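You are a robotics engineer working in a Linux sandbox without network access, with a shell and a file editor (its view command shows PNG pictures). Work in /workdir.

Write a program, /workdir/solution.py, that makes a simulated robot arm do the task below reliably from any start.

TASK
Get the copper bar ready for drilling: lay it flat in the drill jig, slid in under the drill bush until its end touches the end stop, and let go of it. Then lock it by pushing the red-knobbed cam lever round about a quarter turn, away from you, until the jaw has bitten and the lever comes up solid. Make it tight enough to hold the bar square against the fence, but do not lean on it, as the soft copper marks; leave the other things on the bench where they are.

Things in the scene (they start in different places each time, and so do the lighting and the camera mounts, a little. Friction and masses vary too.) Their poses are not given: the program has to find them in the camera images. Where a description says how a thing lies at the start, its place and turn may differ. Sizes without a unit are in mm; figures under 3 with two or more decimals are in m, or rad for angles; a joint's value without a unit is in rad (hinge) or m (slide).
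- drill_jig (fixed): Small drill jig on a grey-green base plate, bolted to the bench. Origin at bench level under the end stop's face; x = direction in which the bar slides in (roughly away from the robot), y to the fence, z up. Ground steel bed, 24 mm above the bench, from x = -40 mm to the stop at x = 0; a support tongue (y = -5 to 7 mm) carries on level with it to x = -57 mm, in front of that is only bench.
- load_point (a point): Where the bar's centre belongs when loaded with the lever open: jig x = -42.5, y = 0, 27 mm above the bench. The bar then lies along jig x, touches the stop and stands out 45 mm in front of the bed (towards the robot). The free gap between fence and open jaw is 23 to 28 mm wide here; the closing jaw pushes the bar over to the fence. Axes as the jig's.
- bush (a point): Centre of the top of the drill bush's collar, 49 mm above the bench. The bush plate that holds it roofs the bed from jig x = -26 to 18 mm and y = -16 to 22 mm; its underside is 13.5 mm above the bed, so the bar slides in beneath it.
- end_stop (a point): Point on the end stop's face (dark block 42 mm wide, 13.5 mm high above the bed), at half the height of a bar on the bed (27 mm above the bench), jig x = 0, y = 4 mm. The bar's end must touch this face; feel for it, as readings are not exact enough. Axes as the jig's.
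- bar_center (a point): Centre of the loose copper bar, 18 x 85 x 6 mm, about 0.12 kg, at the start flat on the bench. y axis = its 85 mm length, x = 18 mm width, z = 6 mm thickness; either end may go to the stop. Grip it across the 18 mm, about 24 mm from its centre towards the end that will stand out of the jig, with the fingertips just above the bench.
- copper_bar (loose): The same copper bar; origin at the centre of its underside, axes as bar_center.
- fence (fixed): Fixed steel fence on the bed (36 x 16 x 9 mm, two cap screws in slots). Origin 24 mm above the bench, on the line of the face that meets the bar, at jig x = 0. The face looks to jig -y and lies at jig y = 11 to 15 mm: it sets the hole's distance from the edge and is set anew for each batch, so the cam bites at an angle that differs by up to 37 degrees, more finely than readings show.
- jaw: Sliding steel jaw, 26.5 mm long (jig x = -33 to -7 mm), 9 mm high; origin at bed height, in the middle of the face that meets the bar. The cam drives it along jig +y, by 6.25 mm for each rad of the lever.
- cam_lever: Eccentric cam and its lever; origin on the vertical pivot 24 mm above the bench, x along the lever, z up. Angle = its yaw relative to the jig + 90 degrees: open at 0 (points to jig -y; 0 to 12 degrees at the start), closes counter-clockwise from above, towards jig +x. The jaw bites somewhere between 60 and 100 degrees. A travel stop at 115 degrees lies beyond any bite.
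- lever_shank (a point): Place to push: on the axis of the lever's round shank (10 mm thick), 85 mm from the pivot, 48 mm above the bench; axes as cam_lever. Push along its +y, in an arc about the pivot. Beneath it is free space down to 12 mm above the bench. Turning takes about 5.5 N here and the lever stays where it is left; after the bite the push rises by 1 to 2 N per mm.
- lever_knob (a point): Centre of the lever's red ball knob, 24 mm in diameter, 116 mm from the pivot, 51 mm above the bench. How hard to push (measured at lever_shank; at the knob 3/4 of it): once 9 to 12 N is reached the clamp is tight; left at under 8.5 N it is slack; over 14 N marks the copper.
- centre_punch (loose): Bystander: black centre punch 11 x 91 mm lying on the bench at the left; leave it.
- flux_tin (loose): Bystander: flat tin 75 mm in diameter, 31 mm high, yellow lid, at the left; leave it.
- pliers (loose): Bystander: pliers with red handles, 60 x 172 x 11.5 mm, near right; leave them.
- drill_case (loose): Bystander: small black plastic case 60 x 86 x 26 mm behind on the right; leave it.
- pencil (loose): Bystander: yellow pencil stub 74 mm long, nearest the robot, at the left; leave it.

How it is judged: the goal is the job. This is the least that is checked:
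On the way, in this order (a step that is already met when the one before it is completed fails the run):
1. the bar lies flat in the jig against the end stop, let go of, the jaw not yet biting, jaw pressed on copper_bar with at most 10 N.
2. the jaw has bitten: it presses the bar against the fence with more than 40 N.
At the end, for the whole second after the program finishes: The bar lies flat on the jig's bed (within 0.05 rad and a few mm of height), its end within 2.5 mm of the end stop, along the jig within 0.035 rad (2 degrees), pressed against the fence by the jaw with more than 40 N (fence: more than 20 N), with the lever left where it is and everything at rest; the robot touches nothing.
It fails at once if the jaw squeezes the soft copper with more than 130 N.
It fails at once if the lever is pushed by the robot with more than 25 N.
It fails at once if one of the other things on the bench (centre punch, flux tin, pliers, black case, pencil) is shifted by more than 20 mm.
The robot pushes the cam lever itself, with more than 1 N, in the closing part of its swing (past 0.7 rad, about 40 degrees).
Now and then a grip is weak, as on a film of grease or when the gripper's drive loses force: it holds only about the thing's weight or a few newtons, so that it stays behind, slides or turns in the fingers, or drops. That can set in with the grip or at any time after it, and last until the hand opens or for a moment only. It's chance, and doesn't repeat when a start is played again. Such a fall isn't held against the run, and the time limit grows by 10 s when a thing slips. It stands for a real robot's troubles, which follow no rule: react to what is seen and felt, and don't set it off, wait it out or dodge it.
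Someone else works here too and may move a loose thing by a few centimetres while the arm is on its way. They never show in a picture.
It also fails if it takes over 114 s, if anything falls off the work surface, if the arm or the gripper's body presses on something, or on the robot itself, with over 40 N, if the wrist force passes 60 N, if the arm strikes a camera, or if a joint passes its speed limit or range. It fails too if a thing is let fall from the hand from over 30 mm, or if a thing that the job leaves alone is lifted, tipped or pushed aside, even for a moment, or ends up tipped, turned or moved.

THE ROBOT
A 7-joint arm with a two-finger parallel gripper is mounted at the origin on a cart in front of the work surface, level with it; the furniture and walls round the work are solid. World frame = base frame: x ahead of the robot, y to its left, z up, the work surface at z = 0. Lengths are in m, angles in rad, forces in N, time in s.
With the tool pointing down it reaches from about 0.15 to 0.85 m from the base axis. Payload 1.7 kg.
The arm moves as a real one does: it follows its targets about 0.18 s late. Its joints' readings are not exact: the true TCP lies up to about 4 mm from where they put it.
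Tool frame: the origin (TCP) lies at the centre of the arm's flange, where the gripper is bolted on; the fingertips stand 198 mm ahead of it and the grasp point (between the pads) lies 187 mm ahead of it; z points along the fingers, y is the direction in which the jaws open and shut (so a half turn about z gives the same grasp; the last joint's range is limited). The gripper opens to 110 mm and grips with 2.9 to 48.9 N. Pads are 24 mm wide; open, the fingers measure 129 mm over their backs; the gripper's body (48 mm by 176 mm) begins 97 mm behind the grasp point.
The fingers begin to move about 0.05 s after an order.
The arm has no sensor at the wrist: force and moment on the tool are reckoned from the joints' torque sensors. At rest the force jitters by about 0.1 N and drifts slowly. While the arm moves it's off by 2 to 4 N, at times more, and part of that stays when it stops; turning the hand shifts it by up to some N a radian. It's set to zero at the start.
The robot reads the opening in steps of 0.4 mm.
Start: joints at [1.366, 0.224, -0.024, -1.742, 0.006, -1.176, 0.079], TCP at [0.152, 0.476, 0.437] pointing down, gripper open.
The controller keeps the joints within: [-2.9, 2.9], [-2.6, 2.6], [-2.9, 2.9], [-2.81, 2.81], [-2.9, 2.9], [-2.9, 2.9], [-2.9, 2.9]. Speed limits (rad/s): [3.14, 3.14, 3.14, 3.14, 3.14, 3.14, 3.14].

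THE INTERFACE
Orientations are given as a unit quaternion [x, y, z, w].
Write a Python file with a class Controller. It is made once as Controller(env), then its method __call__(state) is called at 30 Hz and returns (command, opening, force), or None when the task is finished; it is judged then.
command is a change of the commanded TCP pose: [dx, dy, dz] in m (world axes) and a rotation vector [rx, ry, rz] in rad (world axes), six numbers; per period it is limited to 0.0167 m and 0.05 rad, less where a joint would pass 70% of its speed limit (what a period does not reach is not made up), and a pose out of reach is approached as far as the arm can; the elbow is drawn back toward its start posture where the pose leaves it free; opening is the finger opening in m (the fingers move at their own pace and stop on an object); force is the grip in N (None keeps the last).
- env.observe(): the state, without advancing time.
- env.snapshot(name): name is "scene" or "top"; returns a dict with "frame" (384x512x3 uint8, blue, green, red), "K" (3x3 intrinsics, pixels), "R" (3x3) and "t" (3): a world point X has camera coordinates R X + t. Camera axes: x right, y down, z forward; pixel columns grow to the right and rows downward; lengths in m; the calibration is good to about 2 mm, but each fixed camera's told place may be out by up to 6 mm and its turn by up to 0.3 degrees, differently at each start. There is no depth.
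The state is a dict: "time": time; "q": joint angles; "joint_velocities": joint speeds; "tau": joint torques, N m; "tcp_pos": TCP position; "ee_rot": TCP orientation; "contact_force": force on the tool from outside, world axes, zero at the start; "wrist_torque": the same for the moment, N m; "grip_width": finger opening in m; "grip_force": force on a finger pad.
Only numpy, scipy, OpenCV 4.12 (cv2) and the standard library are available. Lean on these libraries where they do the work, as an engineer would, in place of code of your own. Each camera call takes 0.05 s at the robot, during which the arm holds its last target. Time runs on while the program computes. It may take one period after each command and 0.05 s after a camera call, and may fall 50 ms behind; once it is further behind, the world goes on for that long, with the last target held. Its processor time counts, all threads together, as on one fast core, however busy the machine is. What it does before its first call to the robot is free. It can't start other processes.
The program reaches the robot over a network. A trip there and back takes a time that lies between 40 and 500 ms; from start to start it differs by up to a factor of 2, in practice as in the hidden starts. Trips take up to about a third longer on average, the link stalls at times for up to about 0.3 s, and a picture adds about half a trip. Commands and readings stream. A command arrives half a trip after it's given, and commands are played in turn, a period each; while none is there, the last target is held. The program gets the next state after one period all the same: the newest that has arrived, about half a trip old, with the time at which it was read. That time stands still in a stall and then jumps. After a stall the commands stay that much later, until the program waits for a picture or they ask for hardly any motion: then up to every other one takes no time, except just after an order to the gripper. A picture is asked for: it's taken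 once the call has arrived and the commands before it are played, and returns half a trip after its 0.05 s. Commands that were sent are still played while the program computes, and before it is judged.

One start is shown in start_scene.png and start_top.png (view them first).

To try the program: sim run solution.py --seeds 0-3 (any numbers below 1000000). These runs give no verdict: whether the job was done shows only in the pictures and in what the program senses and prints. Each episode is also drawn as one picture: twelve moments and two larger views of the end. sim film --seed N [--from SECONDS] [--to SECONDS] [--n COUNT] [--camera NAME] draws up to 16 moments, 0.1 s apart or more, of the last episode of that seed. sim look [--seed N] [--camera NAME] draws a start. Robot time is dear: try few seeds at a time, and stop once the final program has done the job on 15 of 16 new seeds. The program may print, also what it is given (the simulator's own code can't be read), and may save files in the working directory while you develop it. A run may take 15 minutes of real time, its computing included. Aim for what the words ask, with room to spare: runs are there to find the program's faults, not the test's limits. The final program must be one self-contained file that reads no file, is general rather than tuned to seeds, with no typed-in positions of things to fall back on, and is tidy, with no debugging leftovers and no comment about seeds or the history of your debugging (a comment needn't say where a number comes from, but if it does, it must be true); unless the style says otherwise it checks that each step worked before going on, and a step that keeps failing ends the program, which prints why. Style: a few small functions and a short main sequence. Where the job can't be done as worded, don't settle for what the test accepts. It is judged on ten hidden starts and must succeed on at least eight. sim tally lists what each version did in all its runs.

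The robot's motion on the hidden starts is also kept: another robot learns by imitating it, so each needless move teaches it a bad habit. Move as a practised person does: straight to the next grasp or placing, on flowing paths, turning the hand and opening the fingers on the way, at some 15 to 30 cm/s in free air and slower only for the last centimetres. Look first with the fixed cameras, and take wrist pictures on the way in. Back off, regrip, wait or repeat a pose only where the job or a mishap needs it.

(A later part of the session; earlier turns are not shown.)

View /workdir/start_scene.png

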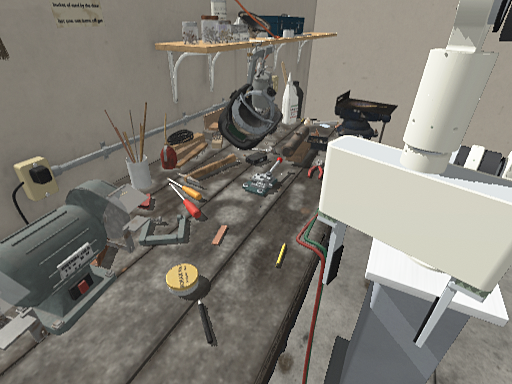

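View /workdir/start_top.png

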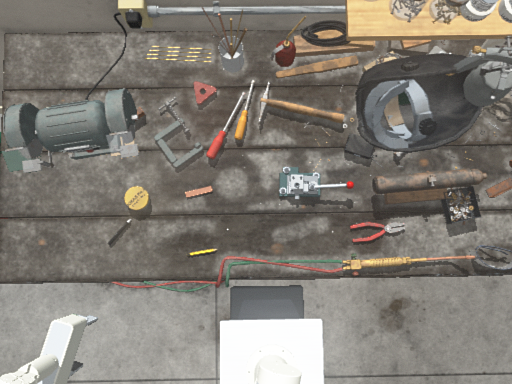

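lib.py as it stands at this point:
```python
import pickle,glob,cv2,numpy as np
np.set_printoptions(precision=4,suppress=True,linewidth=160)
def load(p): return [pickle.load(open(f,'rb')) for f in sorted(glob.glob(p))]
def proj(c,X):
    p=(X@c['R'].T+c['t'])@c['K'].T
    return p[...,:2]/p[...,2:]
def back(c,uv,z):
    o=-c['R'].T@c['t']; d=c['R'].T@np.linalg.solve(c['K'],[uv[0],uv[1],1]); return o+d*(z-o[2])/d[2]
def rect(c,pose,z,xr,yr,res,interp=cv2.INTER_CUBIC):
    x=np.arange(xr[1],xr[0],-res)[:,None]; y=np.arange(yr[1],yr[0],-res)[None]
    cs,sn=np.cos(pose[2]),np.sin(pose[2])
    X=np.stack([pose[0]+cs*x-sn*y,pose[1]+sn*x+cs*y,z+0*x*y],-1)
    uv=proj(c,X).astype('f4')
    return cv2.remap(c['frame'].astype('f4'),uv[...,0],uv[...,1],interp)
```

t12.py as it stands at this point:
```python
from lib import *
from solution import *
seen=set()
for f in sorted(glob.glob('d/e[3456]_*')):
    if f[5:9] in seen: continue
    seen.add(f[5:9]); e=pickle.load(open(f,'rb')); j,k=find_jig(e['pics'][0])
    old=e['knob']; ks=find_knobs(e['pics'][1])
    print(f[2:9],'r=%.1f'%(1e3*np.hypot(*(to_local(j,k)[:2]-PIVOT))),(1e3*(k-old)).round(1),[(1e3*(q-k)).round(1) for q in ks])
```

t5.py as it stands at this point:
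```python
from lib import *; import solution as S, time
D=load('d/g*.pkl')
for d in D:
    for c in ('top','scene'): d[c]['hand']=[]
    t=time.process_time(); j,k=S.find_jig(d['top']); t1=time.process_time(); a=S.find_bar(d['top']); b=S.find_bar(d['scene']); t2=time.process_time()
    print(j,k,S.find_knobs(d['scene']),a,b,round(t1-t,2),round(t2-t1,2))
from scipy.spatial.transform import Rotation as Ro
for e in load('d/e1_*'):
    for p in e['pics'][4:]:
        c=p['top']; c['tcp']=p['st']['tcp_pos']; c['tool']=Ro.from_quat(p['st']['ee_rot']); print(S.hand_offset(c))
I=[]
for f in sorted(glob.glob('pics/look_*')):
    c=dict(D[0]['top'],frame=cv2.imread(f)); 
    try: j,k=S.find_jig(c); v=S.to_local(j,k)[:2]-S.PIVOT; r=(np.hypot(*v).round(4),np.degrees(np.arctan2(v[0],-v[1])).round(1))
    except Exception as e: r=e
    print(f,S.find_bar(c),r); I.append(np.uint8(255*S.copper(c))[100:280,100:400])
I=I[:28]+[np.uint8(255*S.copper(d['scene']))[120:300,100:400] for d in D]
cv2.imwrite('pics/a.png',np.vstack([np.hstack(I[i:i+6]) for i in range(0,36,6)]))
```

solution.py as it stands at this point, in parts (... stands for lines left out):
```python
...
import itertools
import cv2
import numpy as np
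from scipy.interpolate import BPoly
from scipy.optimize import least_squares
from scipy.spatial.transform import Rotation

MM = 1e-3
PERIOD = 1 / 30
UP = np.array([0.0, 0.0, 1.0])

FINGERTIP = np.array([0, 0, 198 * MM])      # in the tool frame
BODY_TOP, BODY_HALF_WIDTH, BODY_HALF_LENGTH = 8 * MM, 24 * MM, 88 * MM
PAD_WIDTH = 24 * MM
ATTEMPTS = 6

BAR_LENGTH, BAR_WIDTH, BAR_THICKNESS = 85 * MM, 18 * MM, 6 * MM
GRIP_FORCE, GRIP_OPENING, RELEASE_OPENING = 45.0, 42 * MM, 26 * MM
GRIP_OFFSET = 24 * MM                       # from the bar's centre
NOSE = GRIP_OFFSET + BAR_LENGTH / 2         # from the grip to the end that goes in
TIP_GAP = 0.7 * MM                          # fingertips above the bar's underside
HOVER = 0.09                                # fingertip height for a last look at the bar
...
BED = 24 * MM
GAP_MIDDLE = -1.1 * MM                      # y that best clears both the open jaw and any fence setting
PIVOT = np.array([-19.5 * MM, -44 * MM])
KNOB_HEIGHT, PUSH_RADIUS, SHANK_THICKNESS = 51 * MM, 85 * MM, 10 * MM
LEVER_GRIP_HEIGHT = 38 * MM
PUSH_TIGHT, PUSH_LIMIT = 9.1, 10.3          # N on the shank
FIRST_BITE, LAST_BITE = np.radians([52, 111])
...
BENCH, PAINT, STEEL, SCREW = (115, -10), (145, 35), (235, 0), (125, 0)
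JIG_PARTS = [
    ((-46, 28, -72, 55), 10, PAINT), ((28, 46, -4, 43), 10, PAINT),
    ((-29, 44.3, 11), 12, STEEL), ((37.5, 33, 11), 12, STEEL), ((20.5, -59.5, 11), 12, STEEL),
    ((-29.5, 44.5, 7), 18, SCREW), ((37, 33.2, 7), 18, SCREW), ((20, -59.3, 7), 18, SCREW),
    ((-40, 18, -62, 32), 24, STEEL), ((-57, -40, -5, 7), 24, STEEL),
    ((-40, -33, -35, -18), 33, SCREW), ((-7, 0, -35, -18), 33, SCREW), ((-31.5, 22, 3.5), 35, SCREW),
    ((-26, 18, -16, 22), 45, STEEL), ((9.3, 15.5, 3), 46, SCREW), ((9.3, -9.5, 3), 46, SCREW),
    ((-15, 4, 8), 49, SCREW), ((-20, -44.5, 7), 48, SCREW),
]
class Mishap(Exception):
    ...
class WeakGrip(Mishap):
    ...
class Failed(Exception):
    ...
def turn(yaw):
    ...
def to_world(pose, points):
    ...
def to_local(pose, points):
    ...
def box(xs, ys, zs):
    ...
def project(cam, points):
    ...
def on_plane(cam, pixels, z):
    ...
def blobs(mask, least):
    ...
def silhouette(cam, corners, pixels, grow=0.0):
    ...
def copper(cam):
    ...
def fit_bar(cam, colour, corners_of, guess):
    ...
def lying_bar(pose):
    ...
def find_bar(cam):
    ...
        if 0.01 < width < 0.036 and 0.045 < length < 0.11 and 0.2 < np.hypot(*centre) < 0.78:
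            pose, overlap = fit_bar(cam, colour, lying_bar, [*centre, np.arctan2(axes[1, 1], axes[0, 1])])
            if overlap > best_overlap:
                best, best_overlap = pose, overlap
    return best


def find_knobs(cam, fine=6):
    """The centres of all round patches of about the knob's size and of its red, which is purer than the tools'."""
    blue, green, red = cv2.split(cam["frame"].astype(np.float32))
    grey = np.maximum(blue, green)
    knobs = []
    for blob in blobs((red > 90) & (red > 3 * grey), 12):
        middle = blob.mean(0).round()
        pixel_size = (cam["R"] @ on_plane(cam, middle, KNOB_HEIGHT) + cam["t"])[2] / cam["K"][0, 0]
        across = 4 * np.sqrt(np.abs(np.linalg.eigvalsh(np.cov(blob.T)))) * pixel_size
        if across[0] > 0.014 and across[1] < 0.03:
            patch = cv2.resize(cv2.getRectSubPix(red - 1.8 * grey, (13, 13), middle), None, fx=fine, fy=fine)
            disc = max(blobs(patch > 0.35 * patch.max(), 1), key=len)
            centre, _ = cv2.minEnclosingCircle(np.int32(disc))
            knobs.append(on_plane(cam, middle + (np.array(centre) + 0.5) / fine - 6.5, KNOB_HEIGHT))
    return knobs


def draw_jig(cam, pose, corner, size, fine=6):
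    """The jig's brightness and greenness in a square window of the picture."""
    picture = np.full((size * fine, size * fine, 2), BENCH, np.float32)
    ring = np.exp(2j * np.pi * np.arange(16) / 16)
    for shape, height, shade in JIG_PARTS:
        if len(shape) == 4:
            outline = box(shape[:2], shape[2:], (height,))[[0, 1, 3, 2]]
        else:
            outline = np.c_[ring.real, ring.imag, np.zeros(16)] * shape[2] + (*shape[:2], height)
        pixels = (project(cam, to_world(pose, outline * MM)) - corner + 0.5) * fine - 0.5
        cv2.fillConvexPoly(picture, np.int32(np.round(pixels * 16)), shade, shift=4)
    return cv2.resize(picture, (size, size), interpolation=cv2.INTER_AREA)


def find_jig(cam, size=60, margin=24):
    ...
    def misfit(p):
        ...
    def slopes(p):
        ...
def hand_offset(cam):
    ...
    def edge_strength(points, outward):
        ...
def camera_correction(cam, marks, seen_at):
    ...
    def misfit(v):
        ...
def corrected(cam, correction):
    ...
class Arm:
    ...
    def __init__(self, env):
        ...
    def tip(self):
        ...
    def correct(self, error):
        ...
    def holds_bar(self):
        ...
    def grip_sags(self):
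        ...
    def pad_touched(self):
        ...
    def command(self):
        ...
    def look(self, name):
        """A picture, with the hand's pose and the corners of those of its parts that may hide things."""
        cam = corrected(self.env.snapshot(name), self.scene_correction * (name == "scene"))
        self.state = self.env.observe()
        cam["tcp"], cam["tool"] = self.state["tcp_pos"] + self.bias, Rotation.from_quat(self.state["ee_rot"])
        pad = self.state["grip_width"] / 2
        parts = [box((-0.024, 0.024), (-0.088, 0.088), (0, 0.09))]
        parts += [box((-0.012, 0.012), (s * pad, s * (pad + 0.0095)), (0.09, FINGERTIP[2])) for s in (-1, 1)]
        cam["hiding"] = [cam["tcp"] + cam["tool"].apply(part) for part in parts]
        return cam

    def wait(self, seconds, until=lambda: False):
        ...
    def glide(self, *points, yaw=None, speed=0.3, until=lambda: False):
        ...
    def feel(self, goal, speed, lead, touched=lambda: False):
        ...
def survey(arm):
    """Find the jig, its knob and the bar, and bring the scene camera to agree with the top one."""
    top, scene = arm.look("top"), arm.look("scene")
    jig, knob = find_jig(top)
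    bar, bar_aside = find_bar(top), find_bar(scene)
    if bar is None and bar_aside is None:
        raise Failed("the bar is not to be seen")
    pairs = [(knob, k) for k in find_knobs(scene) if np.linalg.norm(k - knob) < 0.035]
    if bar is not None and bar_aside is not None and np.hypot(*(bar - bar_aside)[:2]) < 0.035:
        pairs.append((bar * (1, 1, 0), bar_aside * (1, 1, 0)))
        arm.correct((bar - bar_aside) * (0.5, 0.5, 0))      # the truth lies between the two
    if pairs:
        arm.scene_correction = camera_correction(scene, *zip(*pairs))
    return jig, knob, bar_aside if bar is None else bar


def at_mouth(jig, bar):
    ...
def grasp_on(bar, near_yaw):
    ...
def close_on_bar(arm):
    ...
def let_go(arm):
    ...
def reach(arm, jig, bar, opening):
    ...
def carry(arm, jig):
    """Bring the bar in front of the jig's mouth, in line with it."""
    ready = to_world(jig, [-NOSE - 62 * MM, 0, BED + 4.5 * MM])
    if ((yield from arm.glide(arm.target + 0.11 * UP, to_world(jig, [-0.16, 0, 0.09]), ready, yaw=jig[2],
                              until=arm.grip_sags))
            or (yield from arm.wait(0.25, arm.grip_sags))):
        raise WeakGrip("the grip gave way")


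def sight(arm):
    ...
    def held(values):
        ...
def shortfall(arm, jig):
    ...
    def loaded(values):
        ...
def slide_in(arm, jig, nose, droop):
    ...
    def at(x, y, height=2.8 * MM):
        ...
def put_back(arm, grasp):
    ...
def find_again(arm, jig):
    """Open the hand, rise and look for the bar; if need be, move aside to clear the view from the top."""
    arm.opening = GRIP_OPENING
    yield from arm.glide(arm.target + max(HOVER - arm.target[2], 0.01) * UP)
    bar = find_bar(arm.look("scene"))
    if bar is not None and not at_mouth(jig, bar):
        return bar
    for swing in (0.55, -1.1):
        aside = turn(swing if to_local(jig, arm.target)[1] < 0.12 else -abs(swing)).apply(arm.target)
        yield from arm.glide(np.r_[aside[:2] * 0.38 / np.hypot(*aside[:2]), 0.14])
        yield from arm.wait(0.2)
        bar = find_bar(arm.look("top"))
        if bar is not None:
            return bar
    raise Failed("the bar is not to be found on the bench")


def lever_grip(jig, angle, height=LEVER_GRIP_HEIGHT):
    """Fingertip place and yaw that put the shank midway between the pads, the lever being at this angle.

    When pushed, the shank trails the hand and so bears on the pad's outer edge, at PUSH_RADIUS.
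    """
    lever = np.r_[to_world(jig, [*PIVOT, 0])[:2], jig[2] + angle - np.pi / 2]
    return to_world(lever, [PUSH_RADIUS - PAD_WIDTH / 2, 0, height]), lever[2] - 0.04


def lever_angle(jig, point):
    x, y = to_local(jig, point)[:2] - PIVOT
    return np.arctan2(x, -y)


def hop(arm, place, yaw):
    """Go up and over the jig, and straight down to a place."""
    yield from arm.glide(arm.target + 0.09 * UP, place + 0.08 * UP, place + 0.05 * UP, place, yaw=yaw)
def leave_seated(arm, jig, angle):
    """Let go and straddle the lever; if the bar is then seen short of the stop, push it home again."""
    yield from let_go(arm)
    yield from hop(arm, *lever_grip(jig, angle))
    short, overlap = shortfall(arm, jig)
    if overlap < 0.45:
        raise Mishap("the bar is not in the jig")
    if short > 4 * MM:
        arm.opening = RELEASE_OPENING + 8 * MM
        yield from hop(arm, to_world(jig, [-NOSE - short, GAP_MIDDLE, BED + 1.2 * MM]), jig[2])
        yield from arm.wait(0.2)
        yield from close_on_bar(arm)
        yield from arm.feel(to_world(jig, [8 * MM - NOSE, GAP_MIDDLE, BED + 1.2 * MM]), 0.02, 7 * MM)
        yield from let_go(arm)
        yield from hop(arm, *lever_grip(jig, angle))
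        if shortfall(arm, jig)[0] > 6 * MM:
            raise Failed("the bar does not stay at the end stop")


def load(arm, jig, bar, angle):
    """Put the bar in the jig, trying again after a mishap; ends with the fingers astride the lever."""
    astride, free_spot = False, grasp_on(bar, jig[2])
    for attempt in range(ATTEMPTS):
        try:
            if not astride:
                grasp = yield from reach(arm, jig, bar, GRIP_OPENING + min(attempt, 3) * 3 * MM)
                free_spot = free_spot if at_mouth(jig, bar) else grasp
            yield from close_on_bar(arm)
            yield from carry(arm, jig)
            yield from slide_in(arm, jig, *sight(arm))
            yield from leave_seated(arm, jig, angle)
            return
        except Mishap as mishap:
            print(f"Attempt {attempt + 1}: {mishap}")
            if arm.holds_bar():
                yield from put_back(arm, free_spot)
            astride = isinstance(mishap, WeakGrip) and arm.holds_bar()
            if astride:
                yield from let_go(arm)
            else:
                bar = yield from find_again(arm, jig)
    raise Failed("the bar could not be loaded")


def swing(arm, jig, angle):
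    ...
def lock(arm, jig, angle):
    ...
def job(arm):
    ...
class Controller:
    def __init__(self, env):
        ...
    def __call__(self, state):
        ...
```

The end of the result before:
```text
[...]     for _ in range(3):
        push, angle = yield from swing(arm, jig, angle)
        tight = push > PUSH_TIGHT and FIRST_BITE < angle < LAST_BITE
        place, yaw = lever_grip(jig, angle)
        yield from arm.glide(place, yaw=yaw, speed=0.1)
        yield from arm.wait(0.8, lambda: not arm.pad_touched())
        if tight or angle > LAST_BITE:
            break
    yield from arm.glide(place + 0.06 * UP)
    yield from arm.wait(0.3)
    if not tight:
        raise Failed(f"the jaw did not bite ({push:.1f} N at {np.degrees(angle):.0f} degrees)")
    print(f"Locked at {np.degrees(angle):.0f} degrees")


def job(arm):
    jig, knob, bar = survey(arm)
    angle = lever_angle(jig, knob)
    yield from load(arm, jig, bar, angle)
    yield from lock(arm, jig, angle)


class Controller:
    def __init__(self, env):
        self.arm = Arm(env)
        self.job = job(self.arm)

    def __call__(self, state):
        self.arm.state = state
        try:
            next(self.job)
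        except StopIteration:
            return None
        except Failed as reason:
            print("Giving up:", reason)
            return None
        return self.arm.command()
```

```bash
cd /workdir; python - <<'E'
from lib import *
from solution import *
seen=set(); ims=[]
for f in sorted(glob.glob('d/e[3456]_*')):
    if f[5:9] in seen: continue
    seen.add(f[5:9]); e=pickle.load(open(f,'rb')); c=e['pics'][1]; u=proj(c,e['knob']).astype(int)
    P=c['frame'][u[1]-8:u[1]+8,u[0]-8:u[0]+8]; ims.append(cv2.resize(P,None,fx=20,fy=20,interpolation=0))
    b,g,r=cv2.split(P.astype('f4')); ps=(c['R']@e['knob']+c['t'])[2]/c['K'][0,0]
    print(f[5:9],[[ (len(x),(4e3*ps*np.sqrt(np.abs(np.linalg.eigvalsh(np.cov(x.T))))).round()) for x in blobs((r>90)&(r>k*np.maximum(b,g)),3)] for k in (3,2.6)])
cv2.imwrite('pics/a.png',np.vstack([np.hstack(ims[i:i+5]) for i in (0,5,10)]))
E
```

View /workdir/pics/a.png

```text
4765 [[(19, array([16., 24.]))], [(22, array([17., 27.]))]]
5080 [[(17, array([17., 27.]))], [(20, array([18., 28.]))]]
5260 [[(13, array([15., 24.]))], [(17, array([17., 24.]))]]
5327 [[(15, array([17., 26.]))], [(15, array([17., 26.]))]]
5663 [[(13, array([15., 24.]))], [(16, array([15., 26.]))]]
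6459 [[(15, array([19., 25.]))], [(17, array([19., 25.]))]]
4905 [[(20, array([17., 26.]))], [(24, array([20., 25.]))]]
5225 [[(11, array([12., 22.]))], [(14, array([17., 22.]))]]
5382 [[(21, array([17., 26.]))], [(22, array([17., 26.]))]]
6164 [[(8, array([11., 23.]))], [(13, array([14., 24.]))]]
6369 [[(9, array([15., 21.]))], [(10, array([14., 23.]))]]
6956 [[(21, array([20., 26.]))], [(21, array([20., 26.]))]]
4739 [[(15, array([19., 26.]))], [(15, array([19., 26.]))]]
4783 [[(17, array([20., 27.]))], [(19, array([21., 25.]))]]
5806 [[(14, array([17., 27.]))], [(15, array([20., 26.]))]]
```

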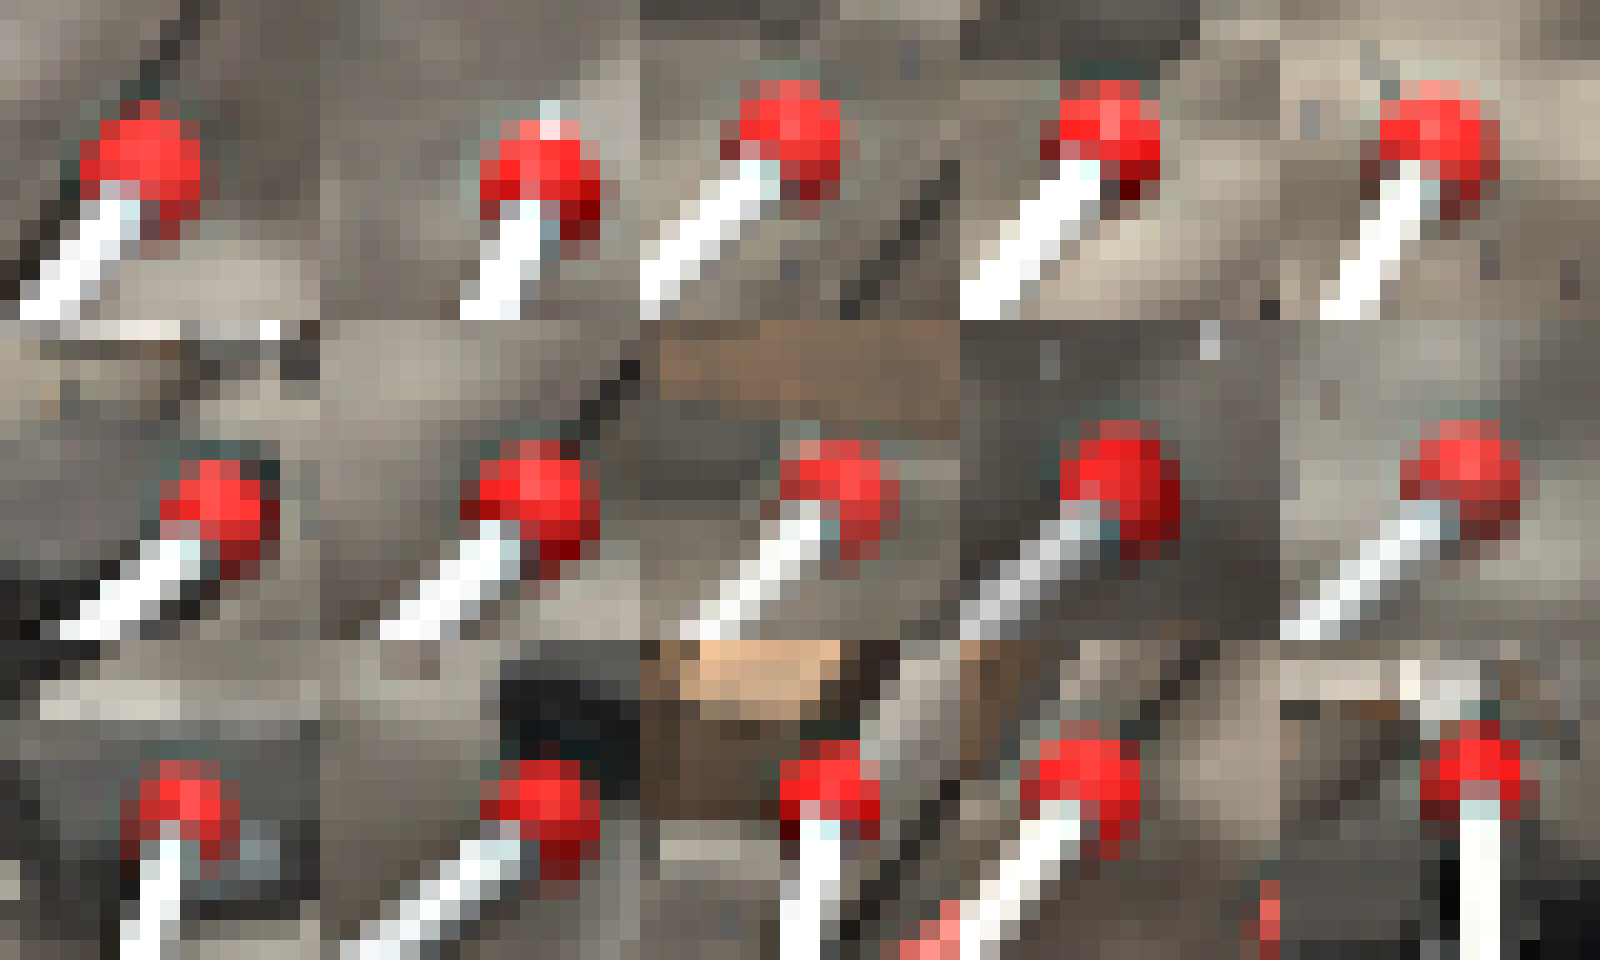

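```bash
cd /workdir; python - <<'E'
s=open('solution.py').read()
def rep(a,b,n=1):
    global s
    assert s.count(a)==n,(a,s.count(a))
    s=s.replace(a,b)
def between(a,b,new):
    global s
    s=s[:s.index(a)]+new+s[s.index(b):]
between("def find_knobs","def draw_jig",'''def find_knobs(cam, fine=6):
    """The centres of all round patches of about the knob's size and of its red, which is purer than the tools'."""
    blue, green, red = cv2.split(cam["frame"].astype(np.float32))
    grey = np.maximum(blue, green)
    purity = red - 1.8 * grey
    knobs = []
    for blob in blobs((red > 90) & (red > 2.8 * grey), 5):
        middle = blob.mean(0).round()
        patch = cv2.resize(cv2.getRectSubPix(purity, (13, 13), middle), None, fx=fine, fy=fine)
        disc = max(blobs(patch > 0.3 * patch.max(), 1), key=len, default=np.zeros((1, 2)))
        centre, radius = cv2.minEnclosingCircle(np.int32(disc))
        knob = on_plane(cam, middle + (np.array(centre) + 0.5) / fine - 6.5, KNOB_HEIGHT)
        diameter = 2 * radius / fine * (cam["R"] @ knob + cam["t"])[2] / cam["K"][0, 0]
        if 17 * MM < diameter < 30 * MM and len(disc) > 0.5 * np.pi * radius ** 2:
            knobs.append(knob)
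    return knobs


''')
rep("if np.linalg.norm(k - knob) < 0.035]","if np.linalg.norm(k - knob) < 0.04][:1]")
between("    for swing in (0.55",'''        yield from arm.wait(0.2)
        bar = find_bar(arm.look("top"))''','''    for bearing in np.arctan2(jig[1], jig[0]) + np.array([0.55, -0.55]):
        yield from arm.glide(turn(bearing).apply([0.38, 0, 0.14]))
''')
rep("def lever_grip(jig, angle, height=LEVER_GRIP_HEIGHT):","def lever_grip(jig, angle):"); rep("0, height]), lever","0, LEVER_GRIP_HEIGHT]), lever")
rep('''    if ((yield from arm.glide(arm.target + 0.11 * UP, to_world(jig, [-0.16, 0, 0.09]), ready, yaw=jig[2],
                              until=arm.grip_sags))
            or (yield from arm.wait(0.25, arm.grip_sags))):
''','''    sagged = yield from arm.glide(arm.target + 0.11 * UP, to_world(jig, [-0.16, 0, 0.09]), ready, yaw=jig[2],
                                  until=arm.grip_sags)
    if sagged or (yield from arm.wait(0.25, arm.grip_sags)):
''')
rep('''        parts = [box((-0.024, 0.024), (-0.088, 0.088), (0, 0.09))]
        parts += [box((-0.012, 0.012), (s * pad, s * (pad + 0.0095)), (0.09, FINGERTIP[2])) for s in (-1, 1)]
''','''        parts = [box((-BODY_HALF_WIDTH, BODY_HALF_WIDTH), (-BODY_HALF_LENGTH, BODY_HALF_LENGTH), (0, BODY_BOTTOM))]
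        parts += [box((-PAD_WIDTH / 2, PAD_WIDTH / 2), (side * pad, side * (pad + FINGER_THICKNESS)),
                      (BODY_BOTTOM, FINGERTIP[2])) for side in (-1, 1)]
''')
rep('''BODY_TOP, BODY_HALF_WIDTH, BODY_HALF_LENGTH = 8 * MM, 24 * MM, 88 * MM
PAD_WIDTH = 24 * MM
''','''BODY_TOP, BODY_BOTTOM, BODY_HALF_WIDTH, BODY_HALF_LENGTH = 8 * MM, 90 * MM, 24 * MM, 88 * MM
PAD_WIDTH, FINGER_THICKNESS = 24 * MM, 9.5 * MM
''')
rep('''        grasp = yield from reach''' if 0 else '''def lever_angle(jig, point):
''','''def lever_angle(jig, point):
    """The angle about the pivot from the lever's open position to a point."""
''')
open('solution.py','w').write(s)
E
python t12.py;  OMP_NUM_THREADS=1 python - <<'E' 
from lib import *
import solution as S,time
D=load('d/g*.pkl')
for d in D: print(len(S.find_knobs(d['top'])),len(S.find_knobs(d['scene'])),end=' | ')
for f in sorted(glob.glob('pics/look_*')):
    c=dict(D[0]['top'],frame=cv2.imread(f),hiding=[]); t=time.process_time(); j,k=S.find_jig(c); t=time.process_time()-t
    print(len(S.find_knobs(c)),S.find_bar(c) is not None,round(1e3*np.hypot(*(S.to_local(j,k)[:2]-S.PIVOT))),round(np.degrees(S.lever_angle(j,k))),round(t,2),end=' | ')
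E
(cat solution.py; echo "PROBE=0;RUN='e7'"; cat x3.py wrap.py) > dev.py; sim run dev.py --seeds 38,14,100-103 | grep -v drawn
```

```text
e3_4765 r=115.5 [-0.   0.1  0. ] [array([ 6.8, -4. ,  0. ])]
e3_5080 r=115.7 [-0.3  0.3  0. ] [array([-11.1,   3.5,   0. ])]
e3_5260 r=115.3 [-0.1  0.   0. ] [array([  9.7, -10.7,   0. ])]
e3_5327 r=115.3 [-0.1  0.3  0. ] [array([10.6, -9.2,  0. ])]
e3_5663 r=116.1 [-0.4 -0.1  0. ] [array([ 9.2, -6. ,  0. ])]
e3_6459 r=115.6 [-0.   0.6  0. ] [array([-8. ,  2.5,  0. ])]
e4_4905 r=115.4 [0.  0.3 0. ] [array([-6.1,  0.5,  0. ])]
e4_5225 r=115.8 [-0.  0.  0.] [array([-0.3, -3.4,  0. ])]
e4_5382 r=114.8 [-0.3 -0.1  0. ] [array([ 5.1, -0.8,  0. ])]
e4_6164 r=115.4 [-0.3  0.3  0. ] [array([  2.3, -10.8,   0. ])]
e4_6369 r=115.9 [0.2 0.4 0. ] [array([ 1., -3.,  0.])]
e4_6956 r=116.5 [-0.3 -0.3  0. ] [array([-5.4, -9.2,  0. ])]
e6_4739 r=115.8 [6.2 5.2 0. ] [array([ -2.4, -21.3,   0. ])]
e6_4783 r=115.9 [0.  0.3 0. ] [array([12.3, -2.7,  0. ])]
e6_5806 r=115.9 [-0.5 -0.1  0. ] [array([  5.9, -21.6,   0. ])]
1 1 | 1 1 | 1 1 | 1 1 | 1 1 | 1 1 | 1 1 | 1 1 | 1 True 116 4 0.1 | 1 True 117 1 0.08 | 1 True 111 11 0.09 | 1 True 111 5 0.08 | 1 True 114 4 0.1 | 1 True 113 12 0.08 | 1 True 112 5 0.11 | 1 True 111 0 0.08 | 1 True 115 11 0.08 | 1 True 112 4 0.08 | 1 True 113 11 0.07 | 1 True 112 10 0.09 | 1 True 115 10 0.08 | 1 True 113 12 0.08 | 1 True 112 11 0.08 | 1 True 113 8 0.09 | 1 True 113 8 0.09 | 1 True 112 2 0.1 | 1 True 114 9 0.08 | 1 True 114 11 0.08 | 1 True 114 8 0.09 | 1 True 112 7 0.09 | 1 True 113 3 0.09 | 1 True 117 9 0.1 | 1 True 113 2 0.08 | 1 True 114 8 0.08 | 1 True 111 1 0.09 | 1 True 115 1 0.08 | 1 True 115 8 0.09 | 1 True 115 6 0.1 | 1 True 112 2 0.1 | seed 38: ran (22.65 s, 0.12 s of it while the program computed)
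  peaks (forces smoothed over 0.04 s; joint_speed as a share of its limit): {'wrist_N': 13.09, 'joint_speed': 0.34}; upsets: ['copper_bar was moved 34 mm at 1.8 s']
  printed:
    bias [ 2.5  5.4 -0.7] 5.7
    offset [ 1.3 -4.9 -0. ]
    fit [65.9  3.8] 0.69
    stop [-1.  -1.1 25.5] 12.8
    fit [0.1] 0.67
    Locked at 63 degrees
    peak push 11.5, max width 34.4
    time 18.6
    END bar x,y,yaw [-1.4  2.  -0.1] 0.85 lever [66]
    d/e7_4739.pkl
seed 14: ran (24.32 s, 0.1 s of it while the program computed)
  peaks (forces smoothed over 0.04 s; joint_speed as a share of its limit): {'wrist_N': 15.86, 'joint_speed': 0.33}
  printed:
    bias [-1.4  0.8 -0.6] 5.9
    offset [4.4 2.1 0. ]
    fit [63.   4.9] 0.78
    stop [-1.1 -1.1 25.5] 13.0
    fit [-1.4] 0.73
    Locked at 81 degrees
    peak push 11.3, max width 36.7
    time 20.1
    END bar x,y,yaw [-1.8  4.4 -1.3] 0.82 lever [85]
    d/e7_6369.pkl
seed 100: ran (23.08 s, 0.11 s of it while the program computed)
  peaks (forces smoothed over 0.04 s; joint_speed as a share of its limit): {'wrist_N': 18.8, 'joint_speed': 0.3}
  printed:
    bias [-3.  -1.9 -0.6] 5.3
    offset [ 2.5 -6.7  0. ]
    fit [72.1  4. ] 0.81
    stop [ 3.  -1.1 25.4] 12.3
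    fit [-1.] 0.78
    Locked at 85 degrees
    peak push 11.2, max width 32.5
    time 19.4
    END bar x,y,yaw [-1.7  4.  -0.1] 0.86 lever [87]
    d/e7_5980.pkl
seed 101: ran (25.94 s, 0.13 s of it while the program computed)
  peaks (forces smoothed over 0.04 s; joint_speed as a share of its limit): {'wrist_N': 13.11, 'joint_speed': 0.33}
  printed:
    bias [-1.8 -2.5 -0.8] 6.6
    offset [ 4.5 -0.5  0. ]
    fit [62.7 -0.9] 0.79
    stop [-3.  -1.1 25.6] 13.9
    fit [0.4] 0.77
    Locked at 96 degrees
    peak push 11.2, max width 35.9
    time 21.8
    END bar x,y,yaw [-0.8  6.3 -0.3] 0.79 lever [99]
    d/e7_6054.pkl
seed 102: ran (22.36 s, 0.1 s of it while the program computed)
  peaks (forces smoothed over 0.04 s; joint_speed as a share of its limit): {'wrist_N': 15.34, 'joint_speed': 0.3}; upsets: ['copper_bar was moved 26 mm at 2.2 s']
  printed:
    bias [ 4.6  0.9 -0.6] 5.8
    offset [3.1 0.4 0. ]
    fit [61.3  3.4] 0.71
    stop [-1.6 -1.1 25.5] 12.1
    fit [-1.2] 0.66
    Locked at 79 degrees
    peak push 11.6, max width 31.0
    time 18.7
    END bar x,y,yaw [-3.1  3.6  1.5] 0.82 lever [82]
    d/e7_5287.pkl
seed 103: ran (24.42 s, 0.12 s of it while the program computed)
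  peaks (forces smoothed over 0.04 s; joint_speed as a share of its limit): {'wrist_N': 13.42, 'joint_speed': 0.32}; upsets: ['copper_bar was moved 18 mm at 2.2 s']
  printed:
    bias [ 1.7  8.3 -0.6] 5.8
    offset [ 2.3 -0.3  0. ]
    fit [63.8  3.4] 0.81
    stop [ 0.2 -1.1 25.5] 14.0
    fit [1.7] 0.76
    Locked at 65 degrees
    peak push 11.2, max width 38.1
    time 20.3
    END bar x,y,yaw [-1.1  2.4 -1.3] 0.82 lever [69]
    d/e7_4763.pkl
6 run
```

```bash
cd /workdir; sed -i 's/GRIP_OPENING + min(attempt, 3) \* 3 \* MM/GRIP_OPENING + min(attempt, 2) * 5 * MM/' solution.py; sed -n '1,/^class Arm/p' solution.py; python -m pyflakes solution.py 2>&1 | head; wc -l solution.py
```

```bash
cd /workdir; sim run solution.py --seeds 200-207
```

```text
"""Load the copper bar into the drill jig and lock the cam lever.

Poses on the bench are (x, y, yaw). The hand always points down; its place is that of the
fingertips, and its yaw that of the tool's x axis, along which the held bar points.
"""
import itertools

import cv2
import numpy as np
from scipy.interpolate import BPoly
from scipy.optimize import least_squares
from scipy.spatial.transform import Rotation

MM = 1e-3
PERIOD = 1 / 30
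UP = np.array([0.0, 0.0, 1.0])

FINGERTIP = np.array([0, 0, 198 * MM])      # in the tool frame
BODY_TOP, BODY_BOTTOM, BODY_HALF_WIDTH, BODY_HALF_LENGTH = 8 * MM, 90 * MM, 24 * MM, 88 * MM
PAD_WIDTH, FINGER_THICKNESS = 24 * MM, 9.5 * MM
ATTEMPTS = 6

BAR_LENGTH, BAR_WIDTH, BAR_THICKNESS = 85 * MM, 18 * MM, 6 * MM
GRIP_FORCE, GRIP_OPENING, RELEASE_OPENING = 45.0, 42 * MM, 26 * MM
GRIP_OFFSET = 24 * MM                       # from the bar's centre
NOSE = GRIP_OFFSET + BAR_LENGTH / 2         # from the grip to the end that goes in
TIP_GAP = 0.7 * MM                          # fingertips above the bar's underside
HOVER = 0.09                                # fingertip height for a last look at the bar

# In the jig's frame.
BED = 24 * MM
GAP_MIDDLE = -1.1 * MM                      # y that best clears both the open jaw and any fence setting
PIVOT = np.array([-19.5 * MM, -44 * MM])
KNOB_HEIGHT, PUSH_RADIUS, SHANK_THICKNESS = 51 * MM, 85 * MM, 10 * MM
LEVER_GRIP_HEIGHT = 38 * MM
PUSH_TIGHT, PUSH_LIMIT = 9.1, 10.3          # N on the shank
FIRST_BITE, LAST_BITE = np.radians([52, 111])

# The jig from above: (x0, x1, y0, y1) boxes and (x, y, radius) discs with the height of their
# tops, in mm, and their (brightness, greenness).
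BENCH, PAINT, STEEL, SCREW = (115, -10), (145, 35), (235, 0), (125, 0)
JIG_PARTS = [
    ((-46, 28, -72, 55), 10, PAINT), ((28, 46, -4, 43), 10, PAINT),
    ((-29, 44.3, 11), 12, STEEL), ((37.5, 33, 11), 12, STEEL), ((20.5, -59.5, 11), 12, STEEL),
    ((-29.5, 44.5, 7), 18, SCREW), ((37, 33.2, 7), 18, SCREW), ((20, -59.3, 7), 18, SCREW),
    ((-40, 18, -62, 32), 24, STEEL), ((-57, -40, -5, 7), 24, STEEL),
    ((-40, -33, -35, -18), 33, SCREW), ((-7, 0, -35, -18), 33, SCREW), ((-31.5, 22, 3.5), 35, SCREW),
    ((-26, 18, -16, 22), 45, STEEL), ((9.3, 15.5, 3), 46, SCREW), ((9.3, -9.5, 3), 46, SCREW),
    ((-15, 4, 8), 49, SCREW), ((-20, -44.5, 7), 48, SCREW),
]


class Mishap(Exception):
    """A step went wrong and is worth another try."""


class WeakGrip(Mishap):
    """The pads' force was felt to sag."""


class Failed(Exception):
    """The job cannot go on."""


# ---------------------------------------------------------------- geometry

def turn(yaw):
    return Rotation.from_rotvec(yaw * UP)


def to_world(pose, points):
    return turn(pose[2]).apply(points) + [pose[0], pose[1], 0]


def to_local(pose, points):
    return turn(-pose[2]).apply(points - np.array([pose[0], pose[1], 0]))


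def box(xs, ys, zs):
    return np.array(list(itertools.product(xs, ys, zs)))


def project(cam, points):
    p = (points @ cam["R"].T + cam["t"]) @ cam["K"].T
    return p[..., :2] / p[..., 2:]


def on_plane(cam, pixels, z):
    """The world points at height z that are seen at these pixels."""
    eye = -cam["R"].T @ cam["t"]
    rays = np.insert(np.asarray(pixels, float), 2, 1, axis=-1) @ np.linalg.inv(cam["K"]).T @ cam["R"]
    return eye + rays * (z - eye[2]) / rays[..., 2:]


# ---------------------------------------------------------------- vision

def blobs(mask, least):
    """The pixels (column, row) of each connected patch of at least this size."""
    _, labels, stats, _ = cv2.connectedComponentsWithStats(mask.astype(np.uint8))
    return [np.argwhere(labels[y:y + h, x:x + w] == i)[:, ::-1] + (x, y)
            for i, (x, y, w, h, area) in enumerate(stats) if i and area >= least]


def silhouette(cam, corners, pixels, grow=0.0):
    """How far each pixel is covered (0 to 1) by the convex body with these corners."""
    hull = project(cam, corners)
    hull = hull[cv2.convexHull(np.float32(hull), returnPoints=False).ravel()]
    normals = (np.roll(hull, -1, axis=0) - hull) @ [[0, 1], [-1, 0]]
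    normals /= np.linalg.norm(normals, axis=1, keepdims=True)
    depth = (pixels @ normals.T - (hull * normals).sum(1)).min(1)
    return np.clip(0.5 + (depth + grow) / 1.5, 0, 1)


def copper(cam):
    """How copper-coloured each pixel is (0 to 1), by colour ratios that shadows leave alone."""
    blue, green, red = cv2.split(cv2.log(cam["frame"].astype(np.float32) + 8))
    redness, yellowness = (c - np.median(c[::4, ::4]) for c in (red - green, green - blue))
    glare = (cam["frame"][..., 2] > 240) & (red - blue > 0.16) & (red - blue < 0.5)
    redness[glare] = np.maximum(redness[glare], 0.2)        # there the red channel is clipped
    other = cv2.dilate(np.uint8((redness > 0.45) | (yellowness > redness + 0.16)), np.ones((3, 3)))
    return np.clip((redness - 0.07) / 0.12, 0, 1) * (1 - other)


def fit_bar(cam, colour, corners_of, guess):
    """Fit the silhouette of corners_of(values) to the picture; returns values and overlap (0 to 1)."""
    outline = project(cam, corners_of(guess))
    low = np.maximum(outline.min(0) - 7, 0).astype(int)
    high = np.minimum(outline.max(0) + 7, colour.shape[::-1]).astype(int)
    pixels = np.mgrid[low[0]:high[0], low[1]:high[1]].reshape(2, -1).T
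    for part in cam["hiding"]:
        pixels = pixels[silhouette(cam, part, pixels, grow=2.0) == 0]
    seen = colour[pixels[:, 1], pixels[:, 0]]
    if seen.sum() < 12:
        return np.array(guess), 0.0
    fit = least_squares(lambda v: silhouette(cam, corners_of(v), pixels) - seen, guess,
                        x_scale="jac", ftol=1e-3, max_nfev=20)
    model = fit.fun + seen
    return fit.x, np.minimum(model, seen).sum() / np.maximum(model, seen).sum()


def lying_bar(pose):
    return to_world(pose, box((-BAR_LENGTH / 2, BAR_LENGTH / 2), (-BAR_WIDTH / 2, BAR_WIDTH / 2),
                              (0, BAR_THICKNESS)))


def find_bar(cam):
    """The pose of the bar lying on the bench within the arm's reach, or None."""
    colour = copper(cam)
    best, best_overlap = None, 0.6
    for blob in blobs(colour > 0.5, 35):
        points = on_plane(cam, blob, BAR_THICKNESS / 2)[:, :2]
        variances, axes = np.linalg.eigh(np.cov(points.T))
        width, length = np.sqrt(12 * np.abs(variances))
        centre = points.mean(0)
        if 0.01 < width < 0.036 and 0.045 < length < 0.11 and 0.2 < np.hypot(*centre) < 0.78:
            pose, overlap = fit_bar(cam, colour, lying_bar, [*centre, np.arctan2(axes[1, 1], axes[0, 1])])
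            if overlap > best_overlap:
                best, best_overlap = pose, overlap
    return best


def find_knobs(cam, fine=6):
    """The centres of all round patches of about the knob's size and of its red, which is purer than the tools'."""
    blue, green, red = cv2.split(cam["frame"].astype(np.float32))
    grey = np.maximum(blue, green)
    purity = red - 1.8 * grey
    knobs = []
    for blob in blobs((red > 90) & (red > 2.8 * grey), 5):
        middle = blob.mean(0).round()
        patch = cv2.resize(cv2.getRectSubPix(purity, (13, 13), middle), None, fx=fine, fy=fine)
        disc = max(blobs(patch > 0.3 * patch.max(), 1), key=len, default=np.zeros((1, 2)))
        centre, radius = cv2.minEnclosingCircle(np.int32(disc))
        knob = on_plane(cam, middle + (np.array(centre) + 0.5) / fine - 6.5, KNOB_HEIGHT)
        diameter = 2 * radius / fine * (cam["R"] @ knob + cam["t"])[2] / cam["K"][0, 0]
        if 17 * MM < diameter < 30 * MM and len(disc) > 0.5 * np.pi * radius ** 2:
            knobs.append(knob)
    return knobs


def draw_jig(cam, pose, corner, size, fine=6):
    """The jig's brightness and greenness in a square window of the picture."""
    picture = np.full((size * fine, size * fine, 2), BENCH, np.float32)
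    ring = np.exp(2j * np.pi * np.arange(16) / 16)
    for shape, height, shade in JIG_PARTS:
        if len(shape) == 4:
            outline = box(shape[:2], shape[2:], (height,))[[0, 1, 3, 2]]
        else:
            outline = np.c_[ring.real, ring.imag, np.zeros(16)] * shape[2] + (*shape[:2], height)
        pixels = (project(cam, to_world(pose, outline * MM)) - corner + 0.5) * fine - 0.5
        cv2.fillConvexPoly(picture, np.int32(np.round(pixels * 16)), shade, shift=4)
    return cv2.resize(picture, (size, size), interpolation=cv2.INTER_AREA)


def find_jig(cam, size=60, margin=24):
    """The jig's pose and the place of its knob, from the top picture."""
    frame = cam["frame"].astype(np.float32)
    seen = np.dstack([frame.mean(2), frame[..., :2].mean(2) - frame[..., 2]])
    emphasis = np.float32([1, 2.5])
    matches = []
    for knob, yaw in itertools.product(find_knobs(cam), np.radians(np.arange(-30, 31, 5))):
        origin = (knob - turn(yaw).apply([PIVOT[0] + 0.01, PIVOT[1] - 0.116, 0])) * (1, 1, 0) + BED * UP
        corner = np.int32(project(cam, origin)) - size // 2
        left, top = corner - margin
        area = seen[max(top, 0):top + size + 2 * margin, max(left, 0):left + size + 2 * margin]
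        if area.shape[:2] == (size + 2 * margin,) * 2:
            template = draw_jig(cam, [*origin[:2], yaw], corner, size, fine=2)
            _, score, _, at = cv2.minMaxLoc(
                cv2.matchTemplate(area * emphasis, template * emphasis, cv2.TM_CCOEFF_NORMED))
            shift = np.array(at) - margin
            origin = on_plane(cam, project(cam, origin) + shift, BED)
            matches.append((score, np.r_[origin[:2], yaw], corner + shift, knob))
    score, pose, corner, knob = max(matches, key=lambda m: m[0], default=(0, None, None, None))
    if score < 0.45:
        raise Failed("the jig is not to be seen")

    inside = cv2.dilate(np.uint8(draw_jig(cam, pose, corner, size)[..., 0] > BENCH[0]), np.ones((3, 3))) > 0
    window = cv2.GaussianBlur(seen, (0, 0), 0.7)[corner[1]:, corner[0]:][:size, :size][inside]

    def misfit(p):
        model = np.insert(cv2.GaussianBlur(draw_jig(cam, p, corner, size), (0, 0), 0.7)[inside], 2, 1, axis=1)
        return ((model @ np.linalg.lstsq(model, window)[0] - window) * emphasis).ravel()

    def slopes(p):
        return np.stack([(misfit(p + d) - misfit(p - d)) / (2 * d.sum()) for d in np.diag([7e-4, 7e-4, 0.015])], 1)

    return least_squares(misfit, pose, slopes, x_scale="jac", max_nfev=5).x, knob


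def hand_offset(cam):
    """How far from the arm's readings the top picture shows the gripper's body, or None if unclear."""
    blue = cam["frame"][..., 0].astype(np.float32)
    steps = np.arange(-18, 18.1, 0.25) * MM

    def edge_strength(points, outward):
        local = points[:, None] + steps[:, None] * outward
        pixels = project(cam, cam["tcp"] + local @ cam["tool"].as_matrix().T).astype(np.float32)
        profiles = cv2.GaussianBlur(cv2.remap(blue, pixels, None, cv2.INTER_LINEAR), (0, 0), 3.5)
        return -np.gradient(profiles, axis=1).mean(0)

    along = np.linspace(52, 68, 9) * MM
    end = edge_strength(box(np.linspace(-9, 9, 9) * MM, (BODY_HALF_LENGTH,), (BODY_TOP,)), (0, 1, 0))
    front = edge_strength(box((BODY_HALF_WIDTH,), along, (BODY_TOP,)), (1, 0, 0))
    back = edge_strength(box((-BODY_HALF_WIDTH,), along, (BODY_TOP,)), (-1, 0, 0))
    sides = front + back[::-1]
    if min(end.max(), sides.max() / 2) < 0.8:
        return None
    return cam["tool"].apply([steps[sides.argmax()], steps[end.argmax()], 0]) * (1, 1, 0)


def camera_correction(cam, marks, seen_at):
    """The small turn and shift of a camera that make the points it sees at `seen_at` fall on `marks`."""
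    pixels = project(cam, np.array(seen_at))
    spread = np.r_[[np.radians(0.25)] * 3, [5 * MM] * 3]

    def misfit(v):
        return np.r_[(project(corrected(cam, v * spread), np.array(marks)) - pixels).ravel() / 0.2, v]

    return least_squares(misfit, np.zeros(6)).x * spread


def corrected(cam, correction):
    twist = Rotation.from_rotvec(correction[:3]).as_matrix()
    return dict(cam, R=twist @ cam["R"], t=twist @ cam["t"] + correction[3:])


# ---------------------------------------------------------------- the arm

class Arm:
649 solution.py
```

```text
seed 200: ran (21.01 s, 0.12 s of it while the program computed)
  peaks (forces smoothed over 0.04 s; joint_speed as a share of its limit): {'wrist_N': 14.78, 'joint_speed': 0.3}
  printed:
    Locked at 84 degrees
seed 201: ran (20.42 s, 0.12 s of it while the program computed)
  peaks (forces smoothed over 0.04 s; joint_speed as a share of its limit): {'wrist_N': 15.07, 'joint_speed': 0.32}
  printed:
    Locked at 82 degrees
seed 202: ran (21.08 s, 0.1 s of it while the program computed)
  peaks (forces smoothed over 0.04 s; joint_speed as a share of its limit): {'wrist_N': 13.34, 'joint_speed': 0.42}
  printed:
    Locked at 78 degrees
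seed 203: stopped at 9.35 s: the force at the wrist passed 60 N (9.35 s, 0.1 s of it while the program computed)
  peaks (forces smoothed over 0.04 s; joint_speed as a share of its limit): {'wrist_N': 60.02, 'joint_speed': 0.24}; upsets: ['copper_bar was moved 23 mm at 2.1 s']
  printed:
    Attempt 1: the fingers did not come down on the bench
seed 204: ran (19.26 s, 0.12 s of it while the program computed)
  peaks (forces smoothed over 0.04 s; joint_speed as a share of its limit): {'wrist_N': 14.89, 'joint_speed': 0.32}
  printed:
    Locked at 70 degrees
seed 205: ran (26.12 s, 0.11 s of it while the program computed)
  peaks (forces smoothed over 0.04 s; joint_speed as a share of its limit): {'wrist_N': 23.76, 'joint_speed': 0.31}; upsets: ['copper_bar was moved 21 mm at 2.1 s']
  printed:
    Attempt 1: the grip gave way
    Locked at 67 degrees
seed 206: ran (19.56 s, 0.09 s of it while the program computed)
  peaks (forces smoothed over 0.04 s; joint_speed as a share of its limit): {'wrist_N': 15.39, 'joint_speed': 0.32}; upsets: ['copper_bar was moved 22 mm at 2.2 s']
  printed:
    Locked at 67 degrees
seed 207: ran (19.37 s, 0.09 s of it while the program computed)
  peaks (forces smoothed over 0.04 s; joint_speed as a share of its limit): {'wrist_N': 11.47, 'joint_speed': 0.3}; upsets: ['copper_bar was moved 16 mm at 2.0 s']
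  printed:
    Locked at 81 degrees
seed 200 drawn, picture: /workdir/pics/film_51_200.png
seed 201 drawn, picture: /workdir/pics/film_51_201.png
seed 202 drawn, picture: /workdir/pics/film_51_202.png
seed 203 drawn, picture: /workdir/pics/film_51_203.png
seed 204 drawn, picture: /workdir/pics/film_51_204.png
seed 205 drawn, picture: /workdir/pics/film_51_205.png
seed 206 drawn, picture: /workdir/pics/film_51_206.png
seed 207 drawn, picture: /workdir/pics/film_51_207.png
8 run
```

View /workdir/pics/film_51_203.png

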